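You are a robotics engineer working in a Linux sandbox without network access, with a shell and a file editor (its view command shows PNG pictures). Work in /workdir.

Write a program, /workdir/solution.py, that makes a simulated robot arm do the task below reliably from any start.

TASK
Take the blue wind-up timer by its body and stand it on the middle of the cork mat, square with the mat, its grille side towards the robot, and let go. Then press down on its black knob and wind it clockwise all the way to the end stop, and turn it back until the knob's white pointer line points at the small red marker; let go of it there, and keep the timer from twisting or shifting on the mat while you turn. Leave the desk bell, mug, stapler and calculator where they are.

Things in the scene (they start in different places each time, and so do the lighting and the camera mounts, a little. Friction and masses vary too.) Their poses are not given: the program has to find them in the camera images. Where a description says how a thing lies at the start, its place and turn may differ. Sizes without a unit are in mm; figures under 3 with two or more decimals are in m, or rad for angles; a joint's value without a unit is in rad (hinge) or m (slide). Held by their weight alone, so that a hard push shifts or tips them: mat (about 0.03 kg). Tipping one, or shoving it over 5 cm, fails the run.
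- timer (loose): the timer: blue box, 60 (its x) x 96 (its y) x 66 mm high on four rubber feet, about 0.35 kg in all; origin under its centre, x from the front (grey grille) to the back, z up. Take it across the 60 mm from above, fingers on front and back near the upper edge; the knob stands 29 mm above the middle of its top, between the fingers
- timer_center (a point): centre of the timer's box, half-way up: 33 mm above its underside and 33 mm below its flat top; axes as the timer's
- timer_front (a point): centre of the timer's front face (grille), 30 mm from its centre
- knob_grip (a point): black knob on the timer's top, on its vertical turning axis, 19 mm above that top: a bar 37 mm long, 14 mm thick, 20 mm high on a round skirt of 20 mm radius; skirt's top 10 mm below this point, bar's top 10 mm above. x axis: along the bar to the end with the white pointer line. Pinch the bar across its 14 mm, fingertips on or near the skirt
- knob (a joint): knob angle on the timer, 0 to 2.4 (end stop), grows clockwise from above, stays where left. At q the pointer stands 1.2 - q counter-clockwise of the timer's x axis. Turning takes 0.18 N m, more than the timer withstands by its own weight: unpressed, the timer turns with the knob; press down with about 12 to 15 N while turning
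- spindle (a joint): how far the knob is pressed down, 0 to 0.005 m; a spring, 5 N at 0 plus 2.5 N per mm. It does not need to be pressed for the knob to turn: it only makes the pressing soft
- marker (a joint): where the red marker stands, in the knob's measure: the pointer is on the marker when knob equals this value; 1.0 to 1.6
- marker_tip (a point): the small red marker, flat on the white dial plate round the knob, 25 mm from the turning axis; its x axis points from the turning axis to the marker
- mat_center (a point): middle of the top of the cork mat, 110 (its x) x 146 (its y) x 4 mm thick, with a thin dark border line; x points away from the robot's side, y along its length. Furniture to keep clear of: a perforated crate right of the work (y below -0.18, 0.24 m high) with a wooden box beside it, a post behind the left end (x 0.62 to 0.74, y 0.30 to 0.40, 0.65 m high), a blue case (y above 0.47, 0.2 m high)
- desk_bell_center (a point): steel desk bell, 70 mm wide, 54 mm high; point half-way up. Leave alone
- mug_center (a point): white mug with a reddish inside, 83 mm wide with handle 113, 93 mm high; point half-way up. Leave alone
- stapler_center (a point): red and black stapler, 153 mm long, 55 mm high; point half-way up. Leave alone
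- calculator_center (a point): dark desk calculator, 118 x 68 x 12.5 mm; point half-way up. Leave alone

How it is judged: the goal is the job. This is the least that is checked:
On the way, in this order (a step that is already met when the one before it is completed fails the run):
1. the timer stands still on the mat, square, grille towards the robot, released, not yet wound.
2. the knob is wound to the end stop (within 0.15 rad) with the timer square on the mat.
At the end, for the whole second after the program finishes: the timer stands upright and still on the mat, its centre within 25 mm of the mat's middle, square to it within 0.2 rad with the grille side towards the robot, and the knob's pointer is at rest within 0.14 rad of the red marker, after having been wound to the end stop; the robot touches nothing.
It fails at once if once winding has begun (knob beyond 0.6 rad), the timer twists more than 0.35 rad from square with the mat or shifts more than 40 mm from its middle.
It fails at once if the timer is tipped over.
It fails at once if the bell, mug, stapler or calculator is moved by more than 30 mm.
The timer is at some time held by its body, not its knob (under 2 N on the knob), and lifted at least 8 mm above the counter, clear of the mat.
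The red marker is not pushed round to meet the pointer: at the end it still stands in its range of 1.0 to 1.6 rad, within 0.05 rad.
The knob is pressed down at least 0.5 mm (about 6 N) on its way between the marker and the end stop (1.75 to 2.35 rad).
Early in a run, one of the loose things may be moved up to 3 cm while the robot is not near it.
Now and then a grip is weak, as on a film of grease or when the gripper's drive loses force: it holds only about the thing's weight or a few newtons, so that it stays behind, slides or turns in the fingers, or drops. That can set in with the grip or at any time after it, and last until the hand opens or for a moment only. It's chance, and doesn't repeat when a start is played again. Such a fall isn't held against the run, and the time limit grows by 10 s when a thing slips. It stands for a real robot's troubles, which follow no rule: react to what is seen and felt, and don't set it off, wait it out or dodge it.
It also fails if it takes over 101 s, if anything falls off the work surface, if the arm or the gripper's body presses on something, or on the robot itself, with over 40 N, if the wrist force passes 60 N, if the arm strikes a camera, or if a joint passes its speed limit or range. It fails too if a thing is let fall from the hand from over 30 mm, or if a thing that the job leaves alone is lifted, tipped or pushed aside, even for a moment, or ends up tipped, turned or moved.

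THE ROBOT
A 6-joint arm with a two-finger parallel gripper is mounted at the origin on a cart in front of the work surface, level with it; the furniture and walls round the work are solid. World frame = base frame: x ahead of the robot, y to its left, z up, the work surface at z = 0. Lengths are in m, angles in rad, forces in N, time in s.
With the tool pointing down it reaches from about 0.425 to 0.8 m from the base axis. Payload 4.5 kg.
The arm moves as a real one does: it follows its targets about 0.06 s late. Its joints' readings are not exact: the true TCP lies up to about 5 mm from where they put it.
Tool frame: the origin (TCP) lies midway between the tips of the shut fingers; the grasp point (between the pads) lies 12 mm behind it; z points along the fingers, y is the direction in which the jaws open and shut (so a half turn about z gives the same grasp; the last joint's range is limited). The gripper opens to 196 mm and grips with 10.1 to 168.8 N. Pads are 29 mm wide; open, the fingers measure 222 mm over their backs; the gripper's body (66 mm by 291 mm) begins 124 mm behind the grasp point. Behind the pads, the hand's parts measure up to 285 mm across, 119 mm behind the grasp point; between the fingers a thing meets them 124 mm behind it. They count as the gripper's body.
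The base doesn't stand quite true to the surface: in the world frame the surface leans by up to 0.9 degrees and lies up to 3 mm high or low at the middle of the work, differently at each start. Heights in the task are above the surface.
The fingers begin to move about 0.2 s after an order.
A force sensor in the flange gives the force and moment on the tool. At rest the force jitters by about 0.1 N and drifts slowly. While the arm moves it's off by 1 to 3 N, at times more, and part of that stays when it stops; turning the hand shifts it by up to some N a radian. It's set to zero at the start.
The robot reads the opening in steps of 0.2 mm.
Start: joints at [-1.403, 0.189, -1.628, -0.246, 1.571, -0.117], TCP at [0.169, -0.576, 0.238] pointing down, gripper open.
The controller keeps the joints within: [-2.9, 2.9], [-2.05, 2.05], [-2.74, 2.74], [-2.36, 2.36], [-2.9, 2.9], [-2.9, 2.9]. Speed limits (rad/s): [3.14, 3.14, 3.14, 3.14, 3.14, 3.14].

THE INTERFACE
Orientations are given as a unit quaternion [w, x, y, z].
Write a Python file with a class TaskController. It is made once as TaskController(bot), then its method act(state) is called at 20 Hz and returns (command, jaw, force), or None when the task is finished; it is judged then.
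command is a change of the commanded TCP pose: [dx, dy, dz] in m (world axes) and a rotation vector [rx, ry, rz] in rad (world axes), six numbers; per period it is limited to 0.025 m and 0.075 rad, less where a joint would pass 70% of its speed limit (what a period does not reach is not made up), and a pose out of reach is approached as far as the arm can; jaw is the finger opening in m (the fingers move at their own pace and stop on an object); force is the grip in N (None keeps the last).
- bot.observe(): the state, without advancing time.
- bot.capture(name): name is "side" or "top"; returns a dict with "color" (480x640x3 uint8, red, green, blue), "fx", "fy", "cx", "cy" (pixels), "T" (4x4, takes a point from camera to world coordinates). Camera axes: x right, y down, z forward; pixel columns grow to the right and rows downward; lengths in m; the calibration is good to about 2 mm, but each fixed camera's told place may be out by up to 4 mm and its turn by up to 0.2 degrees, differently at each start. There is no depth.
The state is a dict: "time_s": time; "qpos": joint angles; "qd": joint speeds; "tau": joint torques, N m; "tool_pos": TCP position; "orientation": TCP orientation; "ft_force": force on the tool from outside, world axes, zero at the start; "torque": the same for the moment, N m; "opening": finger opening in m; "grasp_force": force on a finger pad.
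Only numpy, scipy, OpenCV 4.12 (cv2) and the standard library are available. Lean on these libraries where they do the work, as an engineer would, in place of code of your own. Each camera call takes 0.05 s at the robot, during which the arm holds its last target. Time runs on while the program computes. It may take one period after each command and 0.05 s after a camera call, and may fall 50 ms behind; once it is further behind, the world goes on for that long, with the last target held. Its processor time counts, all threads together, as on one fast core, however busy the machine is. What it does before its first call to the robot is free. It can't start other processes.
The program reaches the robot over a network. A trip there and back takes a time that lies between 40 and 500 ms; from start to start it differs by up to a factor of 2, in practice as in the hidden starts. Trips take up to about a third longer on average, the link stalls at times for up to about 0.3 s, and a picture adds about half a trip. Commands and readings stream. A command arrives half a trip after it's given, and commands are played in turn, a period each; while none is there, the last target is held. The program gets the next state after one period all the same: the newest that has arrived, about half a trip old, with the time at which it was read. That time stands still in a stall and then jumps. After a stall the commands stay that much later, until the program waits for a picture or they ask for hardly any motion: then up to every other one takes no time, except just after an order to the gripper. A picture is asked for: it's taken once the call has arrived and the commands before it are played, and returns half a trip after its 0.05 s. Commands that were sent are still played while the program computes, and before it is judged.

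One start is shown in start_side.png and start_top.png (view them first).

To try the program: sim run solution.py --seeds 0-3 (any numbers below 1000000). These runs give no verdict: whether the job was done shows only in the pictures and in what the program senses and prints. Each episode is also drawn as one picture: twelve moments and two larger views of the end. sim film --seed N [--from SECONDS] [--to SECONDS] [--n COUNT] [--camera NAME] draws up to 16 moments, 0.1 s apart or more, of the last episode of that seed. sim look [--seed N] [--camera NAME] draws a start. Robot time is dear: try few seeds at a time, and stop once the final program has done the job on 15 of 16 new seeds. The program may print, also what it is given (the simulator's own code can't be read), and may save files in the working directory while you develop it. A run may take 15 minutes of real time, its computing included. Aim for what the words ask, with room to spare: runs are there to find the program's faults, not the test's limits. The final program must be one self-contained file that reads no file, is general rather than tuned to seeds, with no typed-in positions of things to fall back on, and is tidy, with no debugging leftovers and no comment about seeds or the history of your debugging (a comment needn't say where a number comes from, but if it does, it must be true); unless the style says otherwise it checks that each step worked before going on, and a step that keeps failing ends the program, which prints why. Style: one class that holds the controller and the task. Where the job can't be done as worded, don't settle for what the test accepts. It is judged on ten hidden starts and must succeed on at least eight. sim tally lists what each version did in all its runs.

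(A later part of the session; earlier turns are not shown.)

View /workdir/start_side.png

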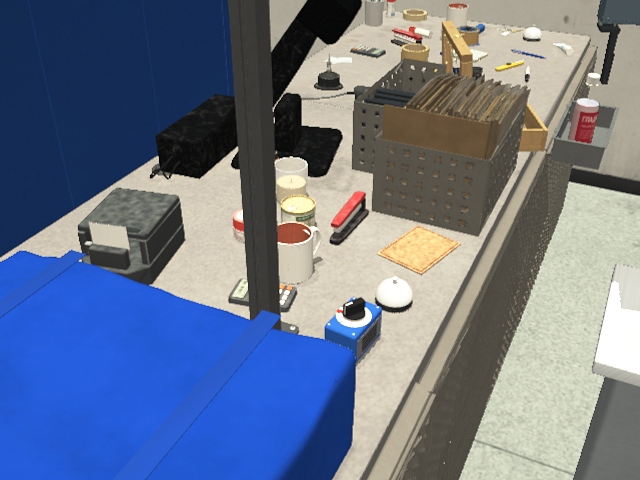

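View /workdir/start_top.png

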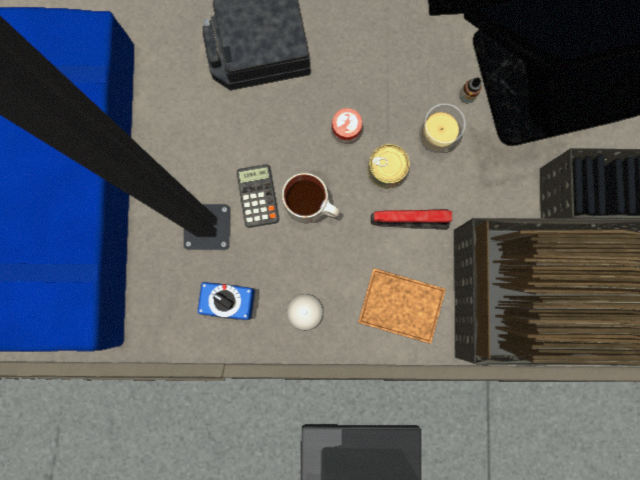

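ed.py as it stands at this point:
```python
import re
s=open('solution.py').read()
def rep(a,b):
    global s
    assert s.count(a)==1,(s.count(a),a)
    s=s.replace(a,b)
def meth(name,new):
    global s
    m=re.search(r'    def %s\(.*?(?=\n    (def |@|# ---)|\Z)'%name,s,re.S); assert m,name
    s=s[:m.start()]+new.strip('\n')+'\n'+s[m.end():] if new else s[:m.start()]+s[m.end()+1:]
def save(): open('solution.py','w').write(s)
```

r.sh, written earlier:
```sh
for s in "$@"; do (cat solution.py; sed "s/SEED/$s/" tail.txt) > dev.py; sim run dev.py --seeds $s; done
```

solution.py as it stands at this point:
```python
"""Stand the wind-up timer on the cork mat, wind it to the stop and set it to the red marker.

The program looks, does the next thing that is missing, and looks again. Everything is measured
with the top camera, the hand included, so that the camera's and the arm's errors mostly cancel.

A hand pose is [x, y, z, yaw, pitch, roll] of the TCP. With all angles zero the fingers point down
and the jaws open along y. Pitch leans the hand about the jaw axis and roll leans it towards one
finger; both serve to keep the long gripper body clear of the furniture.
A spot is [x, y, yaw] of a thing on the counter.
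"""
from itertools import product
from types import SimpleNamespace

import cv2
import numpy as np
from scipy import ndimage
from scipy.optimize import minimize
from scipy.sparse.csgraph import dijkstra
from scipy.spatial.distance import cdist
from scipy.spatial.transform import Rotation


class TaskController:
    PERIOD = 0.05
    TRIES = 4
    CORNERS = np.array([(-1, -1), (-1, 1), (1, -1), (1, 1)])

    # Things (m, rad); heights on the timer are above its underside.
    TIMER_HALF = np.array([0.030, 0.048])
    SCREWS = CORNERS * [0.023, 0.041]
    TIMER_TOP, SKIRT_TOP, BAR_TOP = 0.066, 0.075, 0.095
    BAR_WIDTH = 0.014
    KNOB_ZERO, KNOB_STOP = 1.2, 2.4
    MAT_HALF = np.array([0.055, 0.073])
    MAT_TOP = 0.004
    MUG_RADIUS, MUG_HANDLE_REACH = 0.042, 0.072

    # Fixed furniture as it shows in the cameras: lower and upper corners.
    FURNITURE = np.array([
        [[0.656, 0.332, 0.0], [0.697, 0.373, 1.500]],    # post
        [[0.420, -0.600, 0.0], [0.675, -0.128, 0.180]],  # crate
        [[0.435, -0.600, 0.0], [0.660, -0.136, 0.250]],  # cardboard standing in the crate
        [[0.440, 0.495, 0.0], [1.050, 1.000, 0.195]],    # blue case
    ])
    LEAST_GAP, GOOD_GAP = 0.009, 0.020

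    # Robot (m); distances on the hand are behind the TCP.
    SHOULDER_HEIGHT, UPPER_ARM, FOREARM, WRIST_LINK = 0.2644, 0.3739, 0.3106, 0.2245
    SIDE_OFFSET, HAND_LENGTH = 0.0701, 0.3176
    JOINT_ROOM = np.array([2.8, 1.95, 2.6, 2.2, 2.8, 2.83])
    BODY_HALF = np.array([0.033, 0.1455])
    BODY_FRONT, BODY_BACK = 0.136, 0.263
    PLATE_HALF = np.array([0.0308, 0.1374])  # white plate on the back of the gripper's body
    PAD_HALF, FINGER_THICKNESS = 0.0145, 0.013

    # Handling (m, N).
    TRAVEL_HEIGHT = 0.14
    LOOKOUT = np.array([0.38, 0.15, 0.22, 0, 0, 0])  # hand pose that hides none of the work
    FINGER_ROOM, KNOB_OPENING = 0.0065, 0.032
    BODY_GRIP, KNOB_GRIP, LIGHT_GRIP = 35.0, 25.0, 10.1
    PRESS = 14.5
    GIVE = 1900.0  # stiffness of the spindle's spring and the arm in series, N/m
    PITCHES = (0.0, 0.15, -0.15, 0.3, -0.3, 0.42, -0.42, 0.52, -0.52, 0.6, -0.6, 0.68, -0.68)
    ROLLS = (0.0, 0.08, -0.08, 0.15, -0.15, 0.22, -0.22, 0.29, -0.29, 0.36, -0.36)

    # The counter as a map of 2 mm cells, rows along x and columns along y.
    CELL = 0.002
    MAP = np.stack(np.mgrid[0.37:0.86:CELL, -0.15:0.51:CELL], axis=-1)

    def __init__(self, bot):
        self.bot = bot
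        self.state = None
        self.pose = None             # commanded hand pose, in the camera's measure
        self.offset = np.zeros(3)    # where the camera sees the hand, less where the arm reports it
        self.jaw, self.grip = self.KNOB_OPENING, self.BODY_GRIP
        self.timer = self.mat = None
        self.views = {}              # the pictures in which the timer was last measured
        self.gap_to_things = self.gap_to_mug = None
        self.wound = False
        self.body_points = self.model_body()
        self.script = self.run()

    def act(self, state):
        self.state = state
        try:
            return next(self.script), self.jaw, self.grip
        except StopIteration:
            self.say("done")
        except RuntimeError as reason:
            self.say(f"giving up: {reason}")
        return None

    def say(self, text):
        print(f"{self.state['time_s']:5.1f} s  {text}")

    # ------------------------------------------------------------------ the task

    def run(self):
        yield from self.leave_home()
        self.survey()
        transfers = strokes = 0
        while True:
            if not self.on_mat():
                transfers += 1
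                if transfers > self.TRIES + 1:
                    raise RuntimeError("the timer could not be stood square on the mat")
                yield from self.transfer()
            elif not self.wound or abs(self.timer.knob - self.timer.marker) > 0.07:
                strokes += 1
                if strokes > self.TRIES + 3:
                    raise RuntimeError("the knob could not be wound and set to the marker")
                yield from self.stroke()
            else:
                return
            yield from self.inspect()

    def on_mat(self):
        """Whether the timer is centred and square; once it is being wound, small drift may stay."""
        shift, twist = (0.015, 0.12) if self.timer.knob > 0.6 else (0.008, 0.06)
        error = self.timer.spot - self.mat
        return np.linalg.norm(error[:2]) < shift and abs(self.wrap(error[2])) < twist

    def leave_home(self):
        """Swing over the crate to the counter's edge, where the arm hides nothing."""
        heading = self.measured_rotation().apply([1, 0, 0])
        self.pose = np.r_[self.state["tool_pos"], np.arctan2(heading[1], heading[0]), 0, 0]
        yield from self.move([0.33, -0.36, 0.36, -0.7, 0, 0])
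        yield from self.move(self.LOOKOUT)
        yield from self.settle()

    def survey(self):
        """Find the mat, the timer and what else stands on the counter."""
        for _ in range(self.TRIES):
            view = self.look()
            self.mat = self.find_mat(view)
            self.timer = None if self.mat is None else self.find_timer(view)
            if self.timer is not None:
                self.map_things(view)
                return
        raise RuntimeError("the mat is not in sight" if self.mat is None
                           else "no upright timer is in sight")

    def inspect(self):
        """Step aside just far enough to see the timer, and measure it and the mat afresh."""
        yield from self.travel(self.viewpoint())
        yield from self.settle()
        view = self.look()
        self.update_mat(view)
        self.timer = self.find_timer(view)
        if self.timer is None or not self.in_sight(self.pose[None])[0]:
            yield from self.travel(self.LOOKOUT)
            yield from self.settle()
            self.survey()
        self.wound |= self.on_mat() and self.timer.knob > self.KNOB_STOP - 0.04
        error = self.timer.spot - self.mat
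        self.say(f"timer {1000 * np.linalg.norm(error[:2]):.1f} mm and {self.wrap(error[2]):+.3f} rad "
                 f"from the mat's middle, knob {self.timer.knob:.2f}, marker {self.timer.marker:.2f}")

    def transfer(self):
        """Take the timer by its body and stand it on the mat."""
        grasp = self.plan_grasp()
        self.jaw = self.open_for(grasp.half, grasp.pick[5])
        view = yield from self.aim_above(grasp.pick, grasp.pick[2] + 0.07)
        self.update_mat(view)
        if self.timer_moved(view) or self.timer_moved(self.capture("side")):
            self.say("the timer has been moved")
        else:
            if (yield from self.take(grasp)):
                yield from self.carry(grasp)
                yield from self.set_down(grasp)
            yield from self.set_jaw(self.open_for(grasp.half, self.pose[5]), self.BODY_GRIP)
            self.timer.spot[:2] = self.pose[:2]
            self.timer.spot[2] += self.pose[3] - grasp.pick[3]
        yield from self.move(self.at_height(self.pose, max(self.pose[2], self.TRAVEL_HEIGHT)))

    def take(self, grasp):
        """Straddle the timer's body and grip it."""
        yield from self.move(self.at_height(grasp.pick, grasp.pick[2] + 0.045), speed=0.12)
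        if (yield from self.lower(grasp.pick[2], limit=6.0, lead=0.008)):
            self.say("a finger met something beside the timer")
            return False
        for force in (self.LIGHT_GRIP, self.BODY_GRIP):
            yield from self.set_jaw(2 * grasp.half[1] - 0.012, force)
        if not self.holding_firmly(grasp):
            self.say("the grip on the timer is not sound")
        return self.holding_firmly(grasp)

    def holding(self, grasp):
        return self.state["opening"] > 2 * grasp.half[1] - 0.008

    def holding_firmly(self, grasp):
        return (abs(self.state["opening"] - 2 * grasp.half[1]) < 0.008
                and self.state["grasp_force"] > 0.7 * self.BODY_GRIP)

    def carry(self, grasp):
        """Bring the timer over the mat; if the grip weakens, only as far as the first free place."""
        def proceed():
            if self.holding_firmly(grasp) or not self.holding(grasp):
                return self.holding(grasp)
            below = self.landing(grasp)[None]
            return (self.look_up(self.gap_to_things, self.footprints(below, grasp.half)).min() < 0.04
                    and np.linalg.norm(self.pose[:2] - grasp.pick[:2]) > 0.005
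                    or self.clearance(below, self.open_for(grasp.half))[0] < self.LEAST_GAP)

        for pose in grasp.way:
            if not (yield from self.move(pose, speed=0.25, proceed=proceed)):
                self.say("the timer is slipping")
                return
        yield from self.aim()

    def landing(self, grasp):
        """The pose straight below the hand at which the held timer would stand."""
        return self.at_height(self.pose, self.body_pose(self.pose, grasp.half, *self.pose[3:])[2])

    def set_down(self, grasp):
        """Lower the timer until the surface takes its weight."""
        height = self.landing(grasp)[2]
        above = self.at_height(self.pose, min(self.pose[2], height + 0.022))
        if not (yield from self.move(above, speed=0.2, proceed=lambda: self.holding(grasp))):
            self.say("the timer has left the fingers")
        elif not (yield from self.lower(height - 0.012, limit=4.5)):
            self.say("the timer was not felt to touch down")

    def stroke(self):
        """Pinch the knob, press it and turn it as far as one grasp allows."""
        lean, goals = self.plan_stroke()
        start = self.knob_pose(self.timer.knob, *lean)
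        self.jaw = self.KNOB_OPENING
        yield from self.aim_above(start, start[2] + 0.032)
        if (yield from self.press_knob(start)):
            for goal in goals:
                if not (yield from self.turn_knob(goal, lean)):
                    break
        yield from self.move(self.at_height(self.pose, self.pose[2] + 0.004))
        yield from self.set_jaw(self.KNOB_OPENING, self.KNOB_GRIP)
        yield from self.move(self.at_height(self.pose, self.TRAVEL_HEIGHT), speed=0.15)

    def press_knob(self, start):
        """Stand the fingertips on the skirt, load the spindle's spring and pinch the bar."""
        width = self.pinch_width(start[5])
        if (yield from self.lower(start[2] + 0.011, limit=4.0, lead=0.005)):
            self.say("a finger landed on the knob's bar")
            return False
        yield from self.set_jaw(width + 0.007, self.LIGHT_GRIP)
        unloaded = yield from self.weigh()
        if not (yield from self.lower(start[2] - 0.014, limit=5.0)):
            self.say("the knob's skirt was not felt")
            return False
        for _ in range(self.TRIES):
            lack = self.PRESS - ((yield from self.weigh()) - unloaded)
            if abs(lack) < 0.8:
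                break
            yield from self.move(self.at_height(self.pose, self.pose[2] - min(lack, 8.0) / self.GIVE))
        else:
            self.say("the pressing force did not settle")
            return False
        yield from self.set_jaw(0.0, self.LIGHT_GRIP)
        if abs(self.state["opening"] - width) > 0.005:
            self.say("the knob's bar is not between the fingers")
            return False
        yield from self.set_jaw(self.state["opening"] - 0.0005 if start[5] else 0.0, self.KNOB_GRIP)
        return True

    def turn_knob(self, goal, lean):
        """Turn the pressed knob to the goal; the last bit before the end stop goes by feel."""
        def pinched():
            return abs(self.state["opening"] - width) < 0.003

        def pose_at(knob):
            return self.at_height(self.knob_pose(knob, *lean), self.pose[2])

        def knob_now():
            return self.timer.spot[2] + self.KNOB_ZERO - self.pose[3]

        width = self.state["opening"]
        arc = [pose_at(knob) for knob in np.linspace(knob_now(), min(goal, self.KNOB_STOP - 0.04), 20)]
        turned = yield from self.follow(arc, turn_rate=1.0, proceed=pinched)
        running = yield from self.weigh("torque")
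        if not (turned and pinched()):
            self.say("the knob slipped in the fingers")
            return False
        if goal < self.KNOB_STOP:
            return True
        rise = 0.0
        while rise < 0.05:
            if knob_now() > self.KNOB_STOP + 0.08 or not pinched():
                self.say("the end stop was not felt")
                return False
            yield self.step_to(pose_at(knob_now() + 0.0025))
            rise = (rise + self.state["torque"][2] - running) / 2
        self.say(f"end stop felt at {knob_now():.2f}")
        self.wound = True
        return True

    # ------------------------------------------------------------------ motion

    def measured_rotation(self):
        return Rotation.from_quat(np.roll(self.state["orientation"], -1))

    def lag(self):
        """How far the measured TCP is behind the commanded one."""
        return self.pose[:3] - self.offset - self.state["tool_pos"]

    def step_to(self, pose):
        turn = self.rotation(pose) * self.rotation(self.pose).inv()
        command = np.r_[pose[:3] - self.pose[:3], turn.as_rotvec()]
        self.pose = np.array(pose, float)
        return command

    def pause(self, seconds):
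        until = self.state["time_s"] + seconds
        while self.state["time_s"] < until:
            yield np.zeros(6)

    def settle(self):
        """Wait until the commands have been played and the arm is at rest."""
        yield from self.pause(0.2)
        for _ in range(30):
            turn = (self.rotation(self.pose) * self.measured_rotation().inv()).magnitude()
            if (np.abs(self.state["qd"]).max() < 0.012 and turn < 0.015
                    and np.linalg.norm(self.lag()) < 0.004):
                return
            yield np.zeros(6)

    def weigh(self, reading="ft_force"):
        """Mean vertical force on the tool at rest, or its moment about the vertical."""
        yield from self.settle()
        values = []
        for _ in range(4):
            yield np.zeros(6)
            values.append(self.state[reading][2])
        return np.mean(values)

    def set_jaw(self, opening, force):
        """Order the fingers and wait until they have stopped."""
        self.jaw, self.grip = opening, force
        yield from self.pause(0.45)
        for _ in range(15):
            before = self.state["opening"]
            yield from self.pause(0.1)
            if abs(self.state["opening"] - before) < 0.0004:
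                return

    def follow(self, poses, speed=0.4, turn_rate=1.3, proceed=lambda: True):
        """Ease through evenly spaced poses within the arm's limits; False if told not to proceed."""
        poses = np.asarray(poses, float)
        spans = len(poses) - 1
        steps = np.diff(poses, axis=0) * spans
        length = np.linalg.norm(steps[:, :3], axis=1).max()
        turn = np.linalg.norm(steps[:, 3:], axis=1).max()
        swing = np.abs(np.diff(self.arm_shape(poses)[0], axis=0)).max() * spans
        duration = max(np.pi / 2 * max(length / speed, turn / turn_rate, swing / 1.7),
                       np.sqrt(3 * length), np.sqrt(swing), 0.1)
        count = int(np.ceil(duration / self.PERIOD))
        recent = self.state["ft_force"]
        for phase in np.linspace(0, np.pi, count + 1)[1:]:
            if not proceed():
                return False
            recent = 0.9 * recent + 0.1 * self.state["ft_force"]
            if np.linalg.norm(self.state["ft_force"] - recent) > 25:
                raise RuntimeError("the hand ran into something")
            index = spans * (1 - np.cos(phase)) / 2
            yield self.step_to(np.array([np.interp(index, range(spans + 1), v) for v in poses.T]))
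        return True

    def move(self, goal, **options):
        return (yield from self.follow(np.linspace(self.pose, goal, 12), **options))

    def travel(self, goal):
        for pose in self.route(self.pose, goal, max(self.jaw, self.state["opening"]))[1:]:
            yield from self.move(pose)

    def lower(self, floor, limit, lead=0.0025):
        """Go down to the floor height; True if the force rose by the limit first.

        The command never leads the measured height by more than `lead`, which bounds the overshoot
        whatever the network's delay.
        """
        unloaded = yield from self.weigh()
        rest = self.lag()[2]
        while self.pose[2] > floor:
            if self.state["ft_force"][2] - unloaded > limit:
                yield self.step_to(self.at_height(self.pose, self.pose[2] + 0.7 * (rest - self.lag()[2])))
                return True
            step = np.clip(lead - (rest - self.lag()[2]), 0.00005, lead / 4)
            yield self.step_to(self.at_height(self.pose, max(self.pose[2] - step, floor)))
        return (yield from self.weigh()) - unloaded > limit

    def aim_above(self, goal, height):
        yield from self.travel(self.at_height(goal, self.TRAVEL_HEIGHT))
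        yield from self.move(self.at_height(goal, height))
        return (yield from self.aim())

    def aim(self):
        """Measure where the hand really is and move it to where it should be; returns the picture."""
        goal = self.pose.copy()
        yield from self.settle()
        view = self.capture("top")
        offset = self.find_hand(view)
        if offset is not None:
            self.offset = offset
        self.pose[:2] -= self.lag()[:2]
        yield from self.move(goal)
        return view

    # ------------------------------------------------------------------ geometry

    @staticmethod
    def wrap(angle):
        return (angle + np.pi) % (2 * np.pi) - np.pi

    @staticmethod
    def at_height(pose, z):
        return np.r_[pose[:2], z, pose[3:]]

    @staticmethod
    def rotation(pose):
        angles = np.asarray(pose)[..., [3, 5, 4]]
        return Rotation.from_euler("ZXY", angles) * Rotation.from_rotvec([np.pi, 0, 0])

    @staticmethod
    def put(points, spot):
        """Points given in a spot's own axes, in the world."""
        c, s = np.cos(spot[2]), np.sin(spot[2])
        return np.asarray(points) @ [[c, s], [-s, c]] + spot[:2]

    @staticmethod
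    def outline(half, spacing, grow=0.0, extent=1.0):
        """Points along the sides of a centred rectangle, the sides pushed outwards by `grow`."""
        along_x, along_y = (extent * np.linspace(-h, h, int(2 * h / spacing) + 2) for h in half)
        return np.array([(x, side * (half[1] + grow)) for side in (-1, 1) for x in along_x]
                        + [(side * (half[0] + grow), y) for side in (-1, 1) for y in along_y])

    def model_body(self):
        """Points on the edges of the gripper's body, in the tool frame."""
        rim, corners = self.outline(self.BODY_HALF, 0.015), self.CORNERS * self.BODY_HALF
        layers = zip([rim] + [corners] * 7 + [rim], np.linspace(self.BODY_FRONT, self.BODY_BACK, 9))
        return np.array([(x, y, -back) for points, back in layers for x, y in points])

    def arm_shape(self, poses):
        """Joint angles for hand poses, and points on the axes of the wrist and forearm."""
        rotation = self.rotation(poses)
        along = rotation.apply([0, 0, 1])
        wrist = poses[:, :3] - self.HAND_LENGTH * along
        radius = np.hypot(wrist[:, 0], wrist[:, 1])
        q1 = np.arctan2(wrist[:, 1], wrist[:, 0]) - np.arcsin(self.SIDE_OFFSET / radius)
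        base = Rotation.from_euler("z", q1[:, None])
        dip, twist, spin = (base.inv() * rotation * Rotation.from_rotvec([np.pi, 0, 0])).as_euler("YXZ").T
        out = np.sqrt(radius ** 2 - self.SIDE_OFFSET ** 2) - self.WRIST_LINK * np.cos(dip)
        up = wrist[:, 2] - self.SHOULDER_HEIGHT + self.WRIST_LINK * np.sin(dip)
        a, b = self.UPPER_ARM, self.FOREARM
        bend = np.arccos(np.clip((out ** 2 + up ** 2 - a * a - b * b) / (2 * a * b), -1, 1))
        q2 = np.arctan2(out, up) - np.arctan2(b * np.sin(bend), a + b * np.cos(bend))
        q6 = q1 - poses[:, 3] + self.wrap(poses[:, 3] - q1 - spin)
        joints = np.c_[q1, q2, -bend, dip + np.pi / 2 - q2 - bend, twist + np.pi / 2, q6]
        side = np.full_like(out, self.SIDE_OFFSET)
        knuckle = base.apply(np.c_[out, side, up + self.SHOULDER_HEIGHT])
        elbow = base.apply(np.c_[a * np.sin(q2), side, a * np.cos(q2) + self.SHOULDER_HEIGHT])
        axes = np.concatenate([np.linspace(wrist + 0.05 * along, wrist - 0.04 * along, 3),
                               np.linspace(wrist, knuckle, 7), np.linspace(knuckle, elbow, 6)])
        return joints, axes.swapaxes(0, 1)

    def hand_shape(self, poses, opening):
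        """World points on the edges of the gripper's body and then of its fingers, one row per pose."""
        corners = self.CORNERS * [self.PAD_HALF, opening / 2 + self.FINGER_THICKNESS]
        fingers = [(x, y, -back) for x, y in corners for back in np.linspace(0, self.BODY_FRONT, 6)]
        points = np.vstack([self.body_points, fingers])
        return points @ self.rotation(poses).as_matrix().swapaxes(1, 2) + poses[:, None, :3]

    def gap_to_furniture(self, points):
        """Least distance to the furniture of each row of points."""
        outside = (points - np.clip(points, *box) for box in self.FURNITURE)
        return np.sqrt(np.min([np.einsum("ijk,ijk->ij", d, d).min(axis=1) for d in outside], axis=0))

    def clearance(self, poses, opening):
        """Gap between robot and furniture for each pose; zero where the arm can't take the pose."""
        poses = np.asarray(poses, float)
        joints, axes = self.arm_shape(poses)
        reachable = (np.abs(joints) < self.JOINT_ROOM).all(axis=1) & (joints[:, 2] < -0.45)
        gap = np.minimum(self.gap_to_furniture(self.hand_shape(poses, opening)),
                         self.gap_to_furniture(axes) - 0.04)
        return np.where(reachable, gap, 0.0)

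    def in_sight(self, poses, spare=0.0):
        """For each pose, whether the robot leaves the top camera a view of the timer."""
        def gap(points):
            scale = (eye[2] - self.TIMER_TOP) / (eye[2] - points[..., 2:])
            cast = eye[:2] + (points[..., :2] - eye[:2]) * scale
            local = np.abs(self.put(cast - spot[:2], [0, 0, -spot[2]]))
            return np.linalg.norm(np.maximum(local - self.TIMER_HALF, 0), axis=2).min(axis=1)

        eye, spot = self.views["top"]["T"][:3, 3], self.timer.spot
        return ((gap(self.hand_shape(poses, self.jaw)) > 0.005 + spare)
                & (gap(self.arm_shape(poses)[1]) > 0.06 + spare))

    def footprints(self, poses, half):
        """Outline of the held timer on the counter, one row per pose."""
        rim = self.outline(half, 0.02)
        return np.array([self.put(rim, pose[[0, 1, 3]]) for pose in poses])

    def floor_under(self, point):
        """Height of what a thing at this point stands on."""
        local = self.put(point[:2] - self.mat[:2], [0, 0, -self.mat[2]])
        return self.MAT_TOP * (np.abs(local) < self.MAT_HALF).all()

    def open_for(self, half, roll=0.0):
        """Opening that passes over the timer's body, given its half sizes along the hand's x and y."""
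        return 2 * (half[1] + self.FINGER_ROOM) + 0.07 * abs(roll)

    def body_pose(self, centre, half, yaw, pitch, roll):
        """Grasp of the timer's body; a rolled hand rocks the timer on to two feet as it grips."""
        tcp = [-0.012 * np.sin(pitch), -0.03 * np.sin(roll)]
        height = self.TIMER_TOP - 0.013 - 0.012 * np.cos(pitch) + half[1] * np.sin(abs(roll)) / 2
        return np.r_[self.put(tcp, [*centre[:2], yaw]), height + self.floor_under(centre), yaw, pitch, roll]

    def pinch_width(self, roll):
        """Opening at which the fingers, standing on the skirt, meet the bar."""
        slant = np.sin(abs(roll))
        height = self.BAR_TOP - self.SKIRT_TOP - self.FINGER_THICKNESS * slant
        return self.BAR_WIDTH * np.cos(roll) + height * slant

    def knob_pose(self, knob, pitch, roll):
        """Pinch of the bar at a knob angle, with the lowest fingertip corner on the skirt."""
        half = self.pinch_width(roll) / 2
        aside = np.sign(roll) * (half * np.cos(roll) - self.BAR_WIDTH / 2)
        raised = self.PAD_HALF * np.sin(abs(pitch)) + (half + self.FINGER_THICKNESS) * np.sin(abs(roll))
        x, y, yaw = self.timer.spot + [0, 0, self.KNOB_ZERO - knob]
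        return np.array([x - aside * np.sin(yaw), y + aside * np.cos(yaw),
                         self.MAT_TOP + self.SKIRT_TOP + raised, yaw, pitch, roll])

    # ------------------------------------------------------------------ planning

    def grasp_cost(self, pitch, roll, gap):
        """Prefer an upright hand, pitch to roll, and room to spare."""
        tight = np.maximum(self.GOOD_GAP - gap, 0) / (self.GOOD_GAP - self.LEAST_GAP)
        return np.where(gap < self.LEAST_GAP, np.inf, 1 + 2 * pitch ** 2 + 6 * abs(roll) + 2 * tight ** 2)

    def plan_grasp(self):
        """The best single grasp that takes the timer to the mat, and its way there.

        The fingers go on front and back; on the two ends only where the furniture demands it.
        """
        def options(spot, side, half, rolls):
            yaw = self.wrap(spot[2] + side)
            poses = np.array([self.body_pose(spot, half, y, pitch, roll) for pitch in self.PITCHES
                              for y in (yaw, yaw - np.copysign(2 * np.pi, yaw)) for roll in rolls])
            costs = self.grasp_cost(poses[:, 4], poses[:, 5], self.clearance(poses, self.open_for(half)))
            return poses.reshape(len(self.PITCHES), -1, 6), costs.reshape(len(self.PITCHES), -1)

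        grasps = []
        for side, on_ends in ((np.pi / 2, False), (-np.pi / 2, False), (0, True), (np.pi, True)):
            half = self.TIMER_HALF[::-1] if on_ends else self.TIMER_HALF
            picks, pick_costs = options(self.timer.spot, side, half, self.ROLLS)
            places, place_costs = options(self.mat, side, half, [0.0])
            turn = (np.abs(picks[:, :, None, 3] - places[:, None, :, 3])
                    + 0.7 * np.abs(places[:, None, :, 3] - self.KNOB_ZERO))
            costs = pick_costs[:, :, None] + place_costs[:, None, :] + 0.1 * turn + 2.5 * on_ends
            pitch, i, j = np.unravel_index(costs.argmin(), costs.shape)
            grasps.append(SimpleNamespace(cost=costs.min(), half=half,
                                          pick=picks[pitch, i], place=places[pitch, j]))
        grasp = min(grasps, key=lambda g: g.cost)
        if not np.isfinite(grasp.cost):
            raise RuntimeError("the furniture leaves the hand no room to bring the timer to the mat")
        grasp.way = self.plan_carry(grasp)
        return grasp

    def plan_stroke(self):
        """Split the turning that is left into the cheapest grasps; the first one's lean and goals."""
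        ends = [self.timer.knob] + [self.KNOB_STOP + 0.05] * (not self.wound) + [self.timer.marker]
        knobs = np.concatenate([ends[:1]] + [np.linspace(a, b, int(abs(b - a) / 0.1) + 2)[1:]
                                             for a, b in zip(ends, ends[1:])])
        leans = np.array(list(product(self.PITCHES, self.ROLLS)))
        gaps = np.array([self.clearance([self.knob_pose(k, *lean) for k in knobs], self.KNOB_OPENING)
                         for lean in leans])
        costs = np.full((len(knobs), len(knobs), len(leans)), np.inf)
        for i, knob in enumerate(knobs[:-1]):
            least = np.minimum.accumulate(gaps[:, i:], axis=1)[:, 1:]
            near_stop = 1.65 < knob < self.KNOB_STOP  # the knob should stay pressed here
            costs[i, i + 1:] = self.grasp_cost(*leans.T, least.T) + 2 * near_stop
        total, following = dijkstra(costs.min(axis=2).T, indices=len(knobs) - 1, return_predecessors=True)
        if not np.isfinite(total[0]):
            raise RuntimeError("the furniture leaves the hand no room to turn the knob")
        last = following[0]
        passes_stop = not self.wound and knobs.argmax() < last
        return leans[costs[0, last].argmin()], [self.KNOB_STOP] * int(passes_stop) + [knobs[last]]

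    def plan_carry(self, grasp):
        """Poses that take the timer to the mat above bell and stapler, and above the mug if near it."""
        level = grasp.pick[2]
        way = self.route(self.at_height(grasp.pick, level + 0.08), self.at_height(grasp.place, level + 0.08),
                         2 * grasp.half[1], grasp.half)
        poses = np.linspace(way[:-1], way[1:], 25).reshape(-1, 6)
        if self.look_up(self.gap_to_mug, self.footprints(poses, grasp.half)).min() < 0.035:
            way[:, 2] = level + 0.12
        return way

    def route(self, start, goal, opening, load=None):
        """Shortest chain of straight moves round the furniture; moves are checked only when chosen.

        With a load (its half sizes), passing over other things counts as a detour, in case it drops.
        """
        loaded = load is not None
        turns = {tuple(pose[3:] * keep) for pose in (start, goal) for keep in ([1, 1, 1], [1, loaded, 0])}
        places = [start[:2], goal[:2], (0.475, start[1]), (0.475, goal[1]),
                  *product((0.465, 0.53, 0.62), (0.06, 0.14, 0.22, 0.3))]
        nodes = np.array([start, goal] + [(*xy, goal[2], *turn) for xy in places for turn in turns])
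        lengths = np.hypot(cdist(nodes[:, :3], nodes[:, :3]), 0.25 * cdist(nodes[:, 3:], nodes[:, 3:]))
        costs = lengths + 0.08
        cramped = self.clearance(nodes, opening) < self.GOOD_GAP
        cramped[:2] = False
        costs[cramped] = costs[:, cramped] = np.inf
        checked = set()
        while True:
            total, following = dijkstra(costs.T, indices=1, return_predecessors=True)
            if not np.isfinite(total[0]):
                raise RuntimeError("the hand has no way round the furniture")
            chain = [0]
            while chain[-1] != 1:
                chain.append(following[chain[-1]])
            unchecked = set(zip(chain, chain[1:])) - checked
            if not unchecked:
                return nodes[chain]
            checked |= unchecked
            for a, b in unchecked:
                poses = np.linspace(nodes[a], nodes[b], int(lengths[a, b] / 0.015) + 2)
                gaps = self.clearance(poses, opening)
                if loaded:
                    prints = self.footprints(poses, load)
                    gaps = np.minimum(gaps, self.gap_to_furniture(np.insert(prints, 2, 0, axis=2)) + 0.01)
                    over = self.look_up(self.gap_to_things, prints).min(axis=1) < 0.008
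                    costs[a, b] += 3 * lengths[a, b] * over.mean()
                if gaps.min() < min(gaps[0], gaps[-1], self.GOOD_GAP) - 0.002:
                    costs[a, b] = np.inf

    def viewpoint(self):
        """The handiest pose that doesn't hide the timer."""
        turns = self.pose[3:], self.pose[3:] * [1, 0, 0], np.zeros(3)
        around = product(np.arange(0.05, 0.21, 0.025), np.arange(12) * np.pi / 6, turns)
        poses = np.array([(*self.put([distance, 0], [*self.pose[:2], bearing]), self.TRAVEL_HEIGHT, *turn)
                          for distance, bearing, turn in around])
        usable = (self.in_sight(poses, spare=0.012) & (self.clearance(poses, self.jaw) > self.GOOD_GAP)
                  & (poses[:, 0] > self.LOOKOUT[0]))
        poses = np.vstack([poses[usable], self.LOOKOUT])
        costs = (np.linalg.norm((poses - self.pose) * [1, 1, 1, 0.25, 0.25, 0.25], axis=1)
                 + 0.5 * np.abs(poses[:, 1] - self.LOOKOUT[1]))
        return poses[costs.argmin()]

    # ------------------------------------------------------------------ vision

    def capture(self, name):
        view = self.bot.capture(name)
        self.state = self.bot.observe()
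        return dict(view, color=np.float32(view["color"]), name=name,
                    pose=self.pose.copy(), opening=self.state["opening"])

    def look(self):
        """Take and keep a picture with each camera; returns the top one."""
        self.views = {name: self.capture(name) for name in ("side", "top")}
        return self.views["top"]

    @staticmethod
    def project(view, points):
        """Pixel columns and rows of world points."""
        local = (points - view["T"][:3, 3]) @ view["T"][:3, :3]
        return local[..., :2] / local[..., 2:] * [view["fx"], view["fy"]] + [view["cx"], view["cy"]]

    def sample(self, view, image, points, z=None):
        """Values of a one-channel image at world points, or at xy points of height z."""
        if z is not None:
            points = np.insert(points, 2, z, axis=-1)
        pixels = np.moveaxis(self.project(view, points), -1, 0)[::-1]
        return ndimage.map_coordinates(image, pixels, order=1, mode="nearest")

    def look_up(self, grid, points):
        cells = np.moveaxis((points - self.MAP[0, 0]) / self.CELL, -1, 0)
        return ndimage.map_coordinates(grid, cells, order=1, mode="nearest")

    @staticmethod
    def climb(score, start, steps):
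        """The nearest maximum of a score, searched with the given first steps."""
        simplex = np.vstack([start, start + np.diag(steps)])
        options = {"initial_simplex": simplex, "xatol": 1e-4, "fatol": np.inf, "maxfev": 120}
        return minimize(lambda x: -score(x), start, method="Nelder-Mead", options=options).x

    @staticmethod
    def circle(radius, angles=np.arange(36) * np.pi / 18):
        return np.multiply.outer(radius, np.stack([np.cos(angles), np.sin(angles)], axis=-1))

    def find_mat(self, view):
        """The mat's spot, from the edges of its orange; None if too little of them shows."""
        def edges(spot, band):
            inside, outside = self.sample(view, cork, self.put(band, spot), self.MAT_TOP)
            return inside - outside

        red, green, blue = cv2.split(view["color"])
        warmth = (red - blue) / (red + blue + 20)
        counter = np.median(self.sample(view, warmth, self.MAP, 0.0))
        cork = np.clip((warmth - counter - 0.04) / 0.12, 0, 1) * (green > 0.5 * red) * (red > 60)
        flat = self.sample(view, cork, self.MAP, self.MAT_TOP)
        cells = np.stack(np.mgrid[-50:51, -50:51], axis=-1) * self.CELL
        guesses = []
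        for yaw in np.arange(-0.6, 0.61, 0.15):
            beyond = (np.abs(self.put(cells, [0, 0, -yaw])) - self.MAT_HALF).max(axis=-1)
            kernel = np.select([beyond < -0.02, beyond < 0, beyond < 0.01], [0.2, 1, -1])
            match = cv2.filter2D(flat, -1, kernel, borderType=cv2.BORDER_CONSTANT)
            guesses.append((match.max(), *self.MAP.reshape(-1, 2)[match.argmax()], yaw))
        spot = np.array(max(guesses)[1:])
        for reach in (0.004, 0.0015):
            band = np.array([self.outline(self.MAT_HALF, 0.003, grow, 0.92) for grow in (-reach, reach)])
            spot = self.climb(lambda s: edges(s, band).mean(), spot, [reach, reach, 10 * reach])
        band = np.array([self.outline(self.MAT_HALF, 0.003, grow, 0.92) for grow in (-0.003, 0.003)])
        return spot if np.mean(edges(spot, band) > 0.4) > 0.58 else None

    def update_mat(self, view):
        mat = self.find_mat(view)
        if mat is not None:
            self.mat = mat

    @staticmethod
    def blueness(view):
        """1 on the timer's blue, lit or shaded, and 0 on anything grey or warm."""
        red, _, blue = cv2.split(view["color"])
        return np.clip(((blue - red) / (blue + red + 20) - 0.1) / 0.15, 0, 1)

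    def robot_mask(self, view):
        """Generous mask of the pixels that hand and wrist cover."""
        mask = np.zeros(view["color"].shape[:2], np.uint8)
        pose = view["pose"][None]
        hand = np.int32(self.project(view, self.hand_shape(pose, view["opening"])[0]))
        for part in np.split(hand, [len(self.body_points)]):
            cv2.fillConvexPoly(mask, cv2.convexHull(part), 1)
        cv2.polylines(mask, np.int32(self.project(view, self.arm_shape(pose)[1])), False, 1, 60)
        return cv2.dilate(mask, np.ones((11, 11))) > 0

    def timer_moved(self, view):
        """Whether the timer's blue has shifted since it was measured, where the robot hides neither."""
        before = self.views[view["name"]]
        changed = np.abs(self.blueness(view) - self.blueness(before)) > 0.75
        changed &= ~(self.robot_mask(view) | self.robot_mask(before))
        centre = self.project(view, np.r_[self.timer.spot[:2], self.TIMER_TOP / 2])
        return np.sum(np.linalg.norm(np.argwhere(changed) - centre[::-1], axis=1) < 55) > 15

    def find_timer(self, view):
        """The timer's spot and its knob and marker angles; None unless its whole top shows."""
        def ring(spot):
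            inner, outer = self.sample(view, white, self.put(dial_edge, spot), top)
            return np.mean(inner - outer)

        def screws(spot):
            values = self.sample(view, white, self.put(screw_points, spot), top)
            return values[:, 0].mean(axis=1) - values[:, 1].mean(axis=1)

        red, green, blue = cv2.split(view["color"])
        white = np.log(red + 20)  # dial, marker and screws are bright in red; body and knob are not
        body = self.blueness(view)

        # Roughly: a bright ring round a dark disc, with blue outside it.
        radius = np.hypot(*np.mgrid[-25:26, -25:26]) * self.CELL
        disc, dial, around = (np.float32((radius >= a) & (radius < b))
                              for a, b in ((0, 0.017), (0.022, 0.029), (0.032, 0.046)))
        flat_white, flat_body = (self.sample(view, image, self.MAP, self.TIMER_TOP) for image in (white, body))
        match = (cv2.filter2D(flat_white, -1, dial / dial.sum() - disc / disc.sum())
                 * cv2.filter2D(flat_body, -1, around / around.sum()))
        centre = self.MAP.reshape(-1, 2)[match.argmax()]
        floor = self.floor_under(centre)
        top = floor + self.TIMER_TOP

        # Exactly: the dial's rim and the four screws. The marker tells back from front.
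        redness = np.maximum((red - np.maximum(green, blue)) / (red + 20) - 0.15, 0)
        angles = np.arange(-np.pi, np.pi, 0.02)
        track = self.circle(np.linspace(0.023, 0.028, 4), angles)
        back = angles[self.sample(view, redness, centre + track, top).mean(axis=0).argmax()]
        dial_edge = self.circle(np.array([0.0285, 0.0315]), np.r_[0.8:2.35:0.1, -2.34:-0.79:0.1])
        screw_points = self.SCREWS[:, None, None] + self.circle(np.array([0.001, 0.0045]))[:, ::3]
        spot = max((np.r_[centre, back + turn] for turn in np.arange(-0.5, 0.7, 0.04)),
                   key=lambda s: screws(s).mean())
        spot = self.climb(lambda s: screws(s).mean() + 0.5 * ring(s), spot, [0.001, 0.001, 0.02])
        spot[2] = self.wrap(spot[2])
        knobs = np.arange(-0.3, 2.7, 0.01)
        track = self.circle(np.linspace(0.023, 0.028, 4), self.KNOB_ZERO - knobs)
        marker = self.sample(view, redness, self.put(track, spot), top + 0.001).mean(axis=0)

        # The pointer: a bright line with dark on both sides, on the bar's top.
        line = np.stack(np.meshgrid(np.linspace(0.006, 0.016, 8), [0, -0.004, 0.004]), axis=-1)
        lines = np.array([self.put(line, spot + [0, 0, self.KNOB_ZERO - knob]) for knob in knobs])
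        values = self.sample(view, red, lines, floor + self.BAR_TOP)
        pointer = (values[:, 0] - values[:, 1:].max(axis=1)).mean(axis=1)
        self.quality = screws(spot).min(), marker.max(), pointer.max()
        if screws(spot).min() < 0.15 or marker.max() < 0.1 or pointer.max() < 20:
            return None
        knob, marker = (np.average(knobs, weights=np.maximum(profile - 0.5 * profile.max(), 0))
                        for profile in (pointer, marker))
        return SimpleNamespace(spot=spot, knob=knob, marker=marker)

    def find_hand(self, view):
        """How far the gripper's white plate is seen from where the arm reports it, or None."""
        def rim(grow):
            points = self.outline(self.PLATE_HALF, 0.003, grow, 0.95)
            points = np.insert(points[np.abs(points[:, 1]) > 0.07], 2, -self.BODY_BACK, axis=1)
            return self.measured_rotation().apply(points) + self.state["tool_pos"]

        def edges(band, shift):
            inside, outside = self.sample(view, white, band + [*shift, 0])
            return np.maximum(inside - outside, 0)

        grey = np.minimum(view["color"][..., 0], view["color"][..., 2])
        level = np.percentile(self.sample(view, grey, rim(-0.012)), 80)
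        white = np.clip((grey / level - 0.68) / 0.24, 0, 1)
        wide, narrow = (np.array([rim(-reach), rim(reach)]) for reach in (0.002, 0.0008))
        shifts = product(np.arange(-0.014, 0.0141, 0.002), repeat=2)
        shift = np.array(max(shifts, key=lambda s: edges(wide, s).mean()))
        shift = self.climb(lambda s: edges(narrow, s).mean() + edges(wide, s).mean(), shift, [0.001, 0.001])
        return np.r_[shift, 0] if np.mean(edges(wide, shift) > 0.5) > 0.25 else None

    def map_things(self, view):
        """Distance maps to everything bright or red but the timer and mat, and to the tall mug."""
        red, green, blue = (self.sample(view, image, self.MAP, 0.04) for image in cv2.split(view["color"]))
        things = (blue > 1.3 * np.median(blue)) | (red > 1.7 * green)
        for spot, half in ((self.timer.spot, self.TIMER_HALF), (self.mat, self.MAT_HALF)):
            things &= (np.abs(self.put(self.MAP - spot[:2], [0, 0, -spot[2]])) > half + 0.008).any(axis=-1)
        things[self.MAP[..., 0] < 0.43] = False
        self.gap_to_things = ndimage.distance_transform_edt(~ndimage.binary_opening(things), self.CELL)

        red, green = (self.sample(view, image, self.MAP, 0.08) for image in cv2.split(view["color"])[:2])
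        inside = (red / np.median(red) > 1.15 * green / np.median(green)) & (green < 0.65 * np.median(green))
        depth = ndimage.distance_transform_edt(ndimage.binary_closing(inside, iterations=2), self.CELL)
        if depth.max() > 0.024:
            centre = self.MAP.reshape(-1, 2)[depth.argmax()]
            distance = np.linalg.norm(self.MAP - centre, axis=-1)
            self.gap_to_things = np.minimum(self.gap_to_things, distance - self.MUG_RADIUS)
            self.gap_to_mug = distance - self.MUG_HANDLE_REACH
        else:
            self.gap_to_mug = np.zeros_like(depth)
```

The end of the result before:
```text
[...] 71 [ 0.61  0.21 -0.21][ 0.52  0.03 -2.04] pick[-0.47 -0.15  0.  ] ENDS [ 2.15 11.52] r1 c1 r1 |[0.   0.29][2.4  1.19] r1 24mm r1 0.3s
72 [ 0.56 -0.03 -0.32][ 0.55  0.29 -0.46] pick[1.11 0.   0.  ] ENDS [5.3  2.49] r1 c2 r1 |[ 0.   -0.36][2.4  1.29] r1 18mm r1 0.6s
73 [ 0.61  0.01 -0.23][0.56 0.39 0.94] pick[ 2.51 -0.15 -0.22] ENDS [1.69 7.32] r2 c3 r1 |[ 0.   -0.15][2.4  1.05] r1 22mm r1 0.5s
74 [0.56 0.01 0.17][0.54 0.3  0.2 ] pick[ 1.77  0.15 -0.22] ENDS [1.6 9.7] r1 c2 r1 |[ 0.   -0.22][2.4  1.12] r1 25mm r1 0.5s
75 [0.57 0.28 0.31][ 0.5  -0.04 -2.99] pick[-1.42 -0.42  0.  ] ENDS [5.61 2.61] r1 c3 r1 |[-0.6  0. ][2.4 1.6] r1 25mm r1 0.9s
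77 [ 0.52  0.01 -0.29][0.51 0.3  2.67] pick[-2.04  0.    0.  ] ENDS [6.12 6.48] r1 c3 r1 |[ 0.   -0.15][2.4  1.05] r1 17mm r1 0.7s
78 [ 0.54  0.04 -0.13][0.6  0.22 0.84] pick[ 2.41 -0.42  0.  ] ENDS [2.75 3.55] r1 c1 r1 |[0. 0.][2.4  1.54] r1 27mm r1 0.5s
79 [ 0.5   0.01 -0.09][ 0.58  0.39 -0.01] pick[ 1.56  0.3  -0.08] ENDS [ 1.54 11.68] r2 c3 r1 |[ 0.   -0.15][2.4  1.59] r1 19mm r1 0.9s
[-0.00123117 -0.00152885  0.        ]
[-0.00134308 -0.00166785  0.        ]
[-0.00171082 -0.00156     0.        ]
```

```bash
cd /workdir; sed -i 's/half = self.TIMER_HALF\[::-1\] if on_ends else self.TIMER_HALF$/half = self.TIMER_HALF if on_ends else self.TIMER_HALF[::-1]/' solution.py; grep -n "on_ends else" solution.py; OMP_NUM_THREADS=1 python3 pt.py > pt.txt; grep -c ENDS pt.txt; grep FAIL pt.txt; head -80 pt.txt | grep ENDS; awk '{print $NF}' pt.txt | sort -n | tail -3
```

```text
552:            half = self.TIMER_HALF if on_ends else self.TIMER_HALF[::-1]
7
4 [ 0.54  0.34 -0.23][ 0.59 -0.05  2.1 ]  FAIL the hand has no way round the furniture 0.2s
10 [0.61 0.35 0.24][ 0.51 -0.05  0.46]  FAIL the furniture leaves the hand no room to bring the timer to the mat 0.1s
47 [0.6  0.38 0.24][0.54 0.12 2.8 ]  FAIL the furniture leaves the hand no room to bring the timer to the mat 0.1s
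90 [ 0.61  0.35 -0.06][ 0.5  -0.04  0.57]  FAIL the furniture leaves the hand no room to bring the timer to the mat 0.1s
127 [0.6  0.38 0.29][0.52 0.11 1.54]  FAIL the furniture leaves the hand no room to bring the timer to the mat 0.1s
170 [0.61 0.35 0.33][ 0.52 -0.03  2.71]  FAIL the furniture leaves the hand no room to bring the timer to the mat 0.1s
177 [0.56 0.35 0.03][0.55 0.04 1.14]  FAIL the hand has no way round the furniture 0.2s
207 [0.6  0.38 0.05][0.53 0.12 5.21]  FAIL the furniture leaves the hand no room to bring the timer to the mat 0.1s
235 [ 0.57  0.28 -0.28][ 0.5  -0.06 -5.71]  FAIL the furniture leaves the hand no room to bring the timer to the mat 0.1s
250 [ 0.61  0.35 -0.19][ 0.5  -0.04 -2.21]  FAIL the furniture leaves the hand no room to bring the timer to the mat 0.1s
287 [0.6  0.38 0.15][ 0.55  0.13 -0.3 ]  FAIL the furniture leaves the hand no room to bring the timer to the mat 0.1s
330 [ 0.61  0.35 -0.16][ 0.53 -0.03  2.49]  FAIL the furniture leaves the hand no room to bring the timer to the mat 0.1s
367 [0.6  0.38 0.04][0.53 0.14 4.34]  FAIL the furniture leaves the hand no room to bring the timer to the mat 0.1s
385 [0.59 0.01 0.26][0.47 0.37 0.85]  FAIL the hand has no way round the furniture 0.2s
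0 [0.52 0.33 0.16][ 0.6  -0.01 -1.76] pick[-1.76 -0.3   0.  ] ENDS [9.25 1.72] r1 c2 r1 |[-0.15  0.  ][2.4 1.6] r1 17mm r1 0.6s
49 [0.6  0.3  0.27][0.59 0.06 1.3 ] pick[1.3 0.  0. ] ENDS [12.21  1.95] r1 c2 r1 |[-0.6   0.08][2.4  1.07] r1 19mm r1 0.5s
1.5s
1.5s
1.5s
```

```bash
cd /workdir; cat > e2.py <<'E'
from ed import *
rep("options(self.mat, side, half, [0.0])\n","options(self.mat, side, half, self.ROLLS[:7])\n            place_costs += 2 * (places[..., 5] != 0)\n")
rep('''            pitch, i, j = np.unravel_index(costs.argmin(), costs.shape)
            grasps.append(SimpleNamespace(cost=costs.min(), half=half,
                                          pick=picks[pitch, i], place=places[pitch, j]))
        grasp = min(grasps, key=lambda g: g.cost)
        if not np.isfinite(grasp.cost):
            raise RuntimeError("the furniture leaves the hand no room to bring the timer to the mat")
        grasp.way = self.plan_carry(grasp)
        return grasp
''','''            for cost, pick, place in zip(costs, picks, places):
                i, j = np.unravel_index(cost.argmin(), cost.shape)
                if np.isfinite(cost[i, j]):
                    grasps.append(SimpleNamespace(cost=cost[i, j], half=half, pick=pick[i], place=place[j]))
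        for grasp in sorted(grasps, key=lambda g: g.cost):
            above = self.at_height(grasp.pick, self.TRAVEL_HEIGHT)
            if self.route(self.pose, above, self.open_for(grasp.half, above[5])) is not None:
                grasp.way = self.plan_carry(grasp)
                if grasp.way is not None:
                    return grasp
        raise RuntimeError("the furniture leaves the hand no room to bring the timer to the mat")
''')
rep('''                raise RuntimeError("the hand has no way round the furniture")
''','''                return None
''')
meth('travel','''
    def travel(self, goal):
        way = self.route(self.pose, goal, self.jaw)
        if way is None:
            raise RuntimeError("the hand has no way round the furniture")
        for pose in way[1:]:
            yield from self.move(pose)
''')
rep('''        poses = np.linspace(way[:-1]''','''        if way is None:
            return None
        poses = np.linspace(way[:-1]''')
rep("round the furniture; moves are checked only when chosen.","round the furniture, or None; only chosen moves are checked.")
rep('''        self.update_mat(view)
        if self.timer_moved(view) or self.timer_moved(self.capture("side")):
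            self.say("the timer has been moved")
''','''        planned_mat = self.mat
        self.update_mat(view)
        if self.timer_moved(view) or self.timer_moved(self.capture("side")):
            self.say("the timer has been moved")
        elif np.linalg.norm(self.mat[:2] - planned_mat[:2]) > 0.004:
            self.say("the mat has been moved")
''')
save()
E
python3 e2.py;  OMP_NUM_THREADS=1 python3 pt.py > pt.txt; grep -c ENDS pt.txt; grep FAIL pt.txt; grep -E "^(0|4|10|17|28|47|49) " pt.txt; awk '{print $NF}' pt.txt | sort -n | tail -3; bash r.sh 1 31
```

```text
11
10 [0.61 0.35 0.24][ 0.51 -0.05  0.46]  FAIL the furniture leaves the hand no room to bring the timer to the mat 0.2s
235 [ 0.57  0.28 -0.28][ 0.5  -0.06 -5.71]  FAIL the furniture leaves the hand no room to bring the timer to the mat 0.1s
0 [0.52 0.33 0.16][ 0.6  -0.01 -1.76] pick[-1.76 -0.3   0.  ] ENDS [9.25 1.72] r1 c2 r1 |[-0.15  0.  ][2.4 1.6] r1 17mm r1 0.6s
4 [ 0.54  0.34 -0.23][ 0.59 -0.05  2.1 ] pick[0.52 0.68 0.  ]  [1.69 6.62] r1 c4 r1 |[-0.52  0.15][2.4  1.29] r2 16mm r1 1.2s
10 [0.61 0.35 0.24][ 0.51 -0.05  0.46]  FAIL the furniture leaves the hand no room to bring the timer to the mat 0.2s
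17 [0.56 0.35 0.08][0.55 0.05 0.55] pick[2.12 0.52 0.  ]  [9.72 1.43] r1 c3 r1 |[-0.3   0.08][2.4  1.25] r2 20mm r1 0.6s
28 [0.59 0.36 0.3 ][0.53 0.04 2.87] pick[-1.84  0.3   0.  ]  [4.66 0.9 ] r1 c3 r1 |[-0.42  0.15][2.4  1.29] r3 22mm r1 0.8s
47 [0.6  0.38 0.24][0.54 0.12 2.8 ] pick[-1.91  0.3   0.  ]  [11.43  1.41] r1 c3 r1 |[-0.52  0.  ][0.92] r2 22mm r1 |[-0.15  0.  ][2.4  1.57] r1 14mm r1 1.7s
49 [0.6  0.3  0.27][0.59 0.06 1.3 ] pick[1.3 0.  0. ] ENDS [12.21  1.95] r1 c2 r1 |[-0.6   0.08][2.4  1.07] r1 19mm r1 0.6s
1.6s
1.7s
1.7s
seed 1: ran (32.25 s, 2.84 s of it while the program computed)
  peaks (forces smoothed over 0.04 s; joint_speed as a share of its limit): {'wrist_N': 7.5, 'joint_speed': 0.36}
  printed:
      4.0 s    mat [ 0.5403  0.0317 -0.0645]
      4.0 s    timer [ 0.5443  0.4018 -2.2468]
      6.5 s    hand [-0.0023  0.0027  0.    ] at [ 0.5388  0.3978  0.1144 -0.676   0.15    0.22  ]
      6.6 s    mat [ 0.5402  0.0317 -0.0643]
      6.9 s  the timer has been moved
      9.3 s    mat [ 0.5404  0.0313 -0.0651]
      9.3 s    timer [ 0.5354  0.3833 -2.2457]
      9.3 s  timer 352.1 mm and -2.181 rad from the mat's middle, knob 0.20, marker 1.33
     12.1 s    hand [-0.0023  0.0027  0.    ] at [ 0.5299  0.3793  0.1144 -0.6749  0.15    0.22  ]
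     12.2 s    mat [ 0.5403  0.0317 -0.064 ]
     12.4 s  the timer has been moved
     14.8 s    mat [ 0.5405  0.0313 -0.0659]
     14.8 s    timer [ 0.5353  0.3833 -2.2461]
     14.8 s  timer 352.0 mm and -2.180 rad from the mat's middle, knob 0.20, marker 1.32
     17.5 s    hand [-0.0024  0.0027  0.    ] at [ 0.5298  0.3793  0.1144 -0.6754  0.15    0.22  ]
     17.5 s    mat [ 0.5403  0.0317 -0.0642]
     17.8 s  the timer has been moved
     20.1 s    mat [ 0.5405  0.0313 -0.0658]
     20.1 s    timer [ 0.5353  0.3833 -2.2467]
     20.1 s  timer 352.0 mm and -2.181 rad from the mat's middle, knob 0.20, marker 1.32
     22.6 s    hand [-0.0023  0.0028  0.    ] at [ 0.5298  0.3793  0.1144 -0.6759  0.15    0.22  ]
     22.7 s    mat [ 0.5403  0.0317 -0.064 ]
     22.9 s  the timer has been moved
     25.2 s    mat [ 0.5405  0.0313 -0.0659]
     25.2 s    timer [ 0.5353  0.3833 -2.246 ]
     25.2 s  timer 352.0 mm and -2.180 rad from the mat's middle, knob 0.20, marker 1.33
     28.1 s    hand [-0.0023  0.0028  0.    ] at [ 0.5298  0.3793  0.1144 -0.6752  0.15    0.22  ]
     28.2 s    mat [ 0.5402  0.0317 -0.0642]
     28.5 s  the timer has been moved
     30.8 s    mat [ 0.5405  0.0314 -0.0651]
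     30.8 s    timer [ 0.5353  0.3833 -2.2459]
     30.8 s  timer 352.0 mm and -2.181 rad from the mat's middle, knob 0.20, marker 1.33
     30.8 s  giving up: the timer could not be stood square on the mat
seed 1 drawn, picture: /workdir/pics/film_10_1.png
1 run
seed 31: ran (64.67 s, 1.97 s of it while the program computed)
  peaks (forces smoothed over 0.04 s; joint_speed as a share of its limit): {'wrist_N': 17.05, 'joint_speed': 0.43}
  printed:
      3.9 s    mat [ 0.5631 -0.0216 -0.2269]
      3.9 s    timer [0.5913 0.3019 3.0282]
      7.8 s    hand [0.0036 0.0008 0.    ] at [ 0.5915  0.3037  0.1111 -1.6842  0.15    0.    ]
      8.0 s    mat [ 0.5732 -0.006  -0.2267]
      8.2 s  the mat has been moved
      9.9 s    mat [ 0.5732 -0.0059 -0.2268]
      9.9 s    timer [0.5913 0.3018 3.0287]
      9.9 s  timer 308.3 mm and -3.028 rad from the mat's middle, knob 0.37, marker 1.36
     11.8 s    hand [0.0037 0.0007 0.    ] at [ 0.5915  0.3036  0.1111 -1.6837  0.15    0.    ]
     11.9 s    mat [ 0.5732 -0.0059 -0.2269]
     22.3 s    hand [0.0038 0.0007 0.    ] at [ 0.5728 -0.0077  0.1611  1.344   0.15    0.    ]
     28.6 s    mat [ 0.5744 -0.0057 -0.2295]
     28.6 s    timer [ 0.5707 -0.0021 -0.2328]
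     28.6 s  timer 5.2 mm and -0.003 rad from the mat's middle, knob 0.38, marker 1.36
     30.7 s    hand [0.0031 0.0011 0.    ] at [ 0.5715 -0.0033  0.1157  0.5896  0.     -0.22  ]
     44.3 s  the end stop was not felt
     47.1 s    mat [ 0.5756 -0.0059 -0.2371]
     47.1 s    timer [ 0.5712 -0.0014 -0.2765]
     47.1 s  timer 6.4 mm and -0.039 rad from the mat's middle, knob 2.24, marker 1.36
     49.2 s    hand [0.0031 0.0018 0.    ] at [ 0.5712 -0.0014  0.1182 -1.3178 -0.52    0.    ]
     58.4 s  end stop felt at 2.38
     63.2 s    mat [ 0.5763 -0.0059 -0.2281]
     63.2 s    timer [ 0.5718 -0.0013 -0.2738]
     63.2 s  timer 6.5 mm and -0.046 rad from the mat's middle, knob 1.42, marker 1.35
     63.2 s  done
seed 31 drawn, picture: /workdir/pics/film_11_31.png
1 run
```

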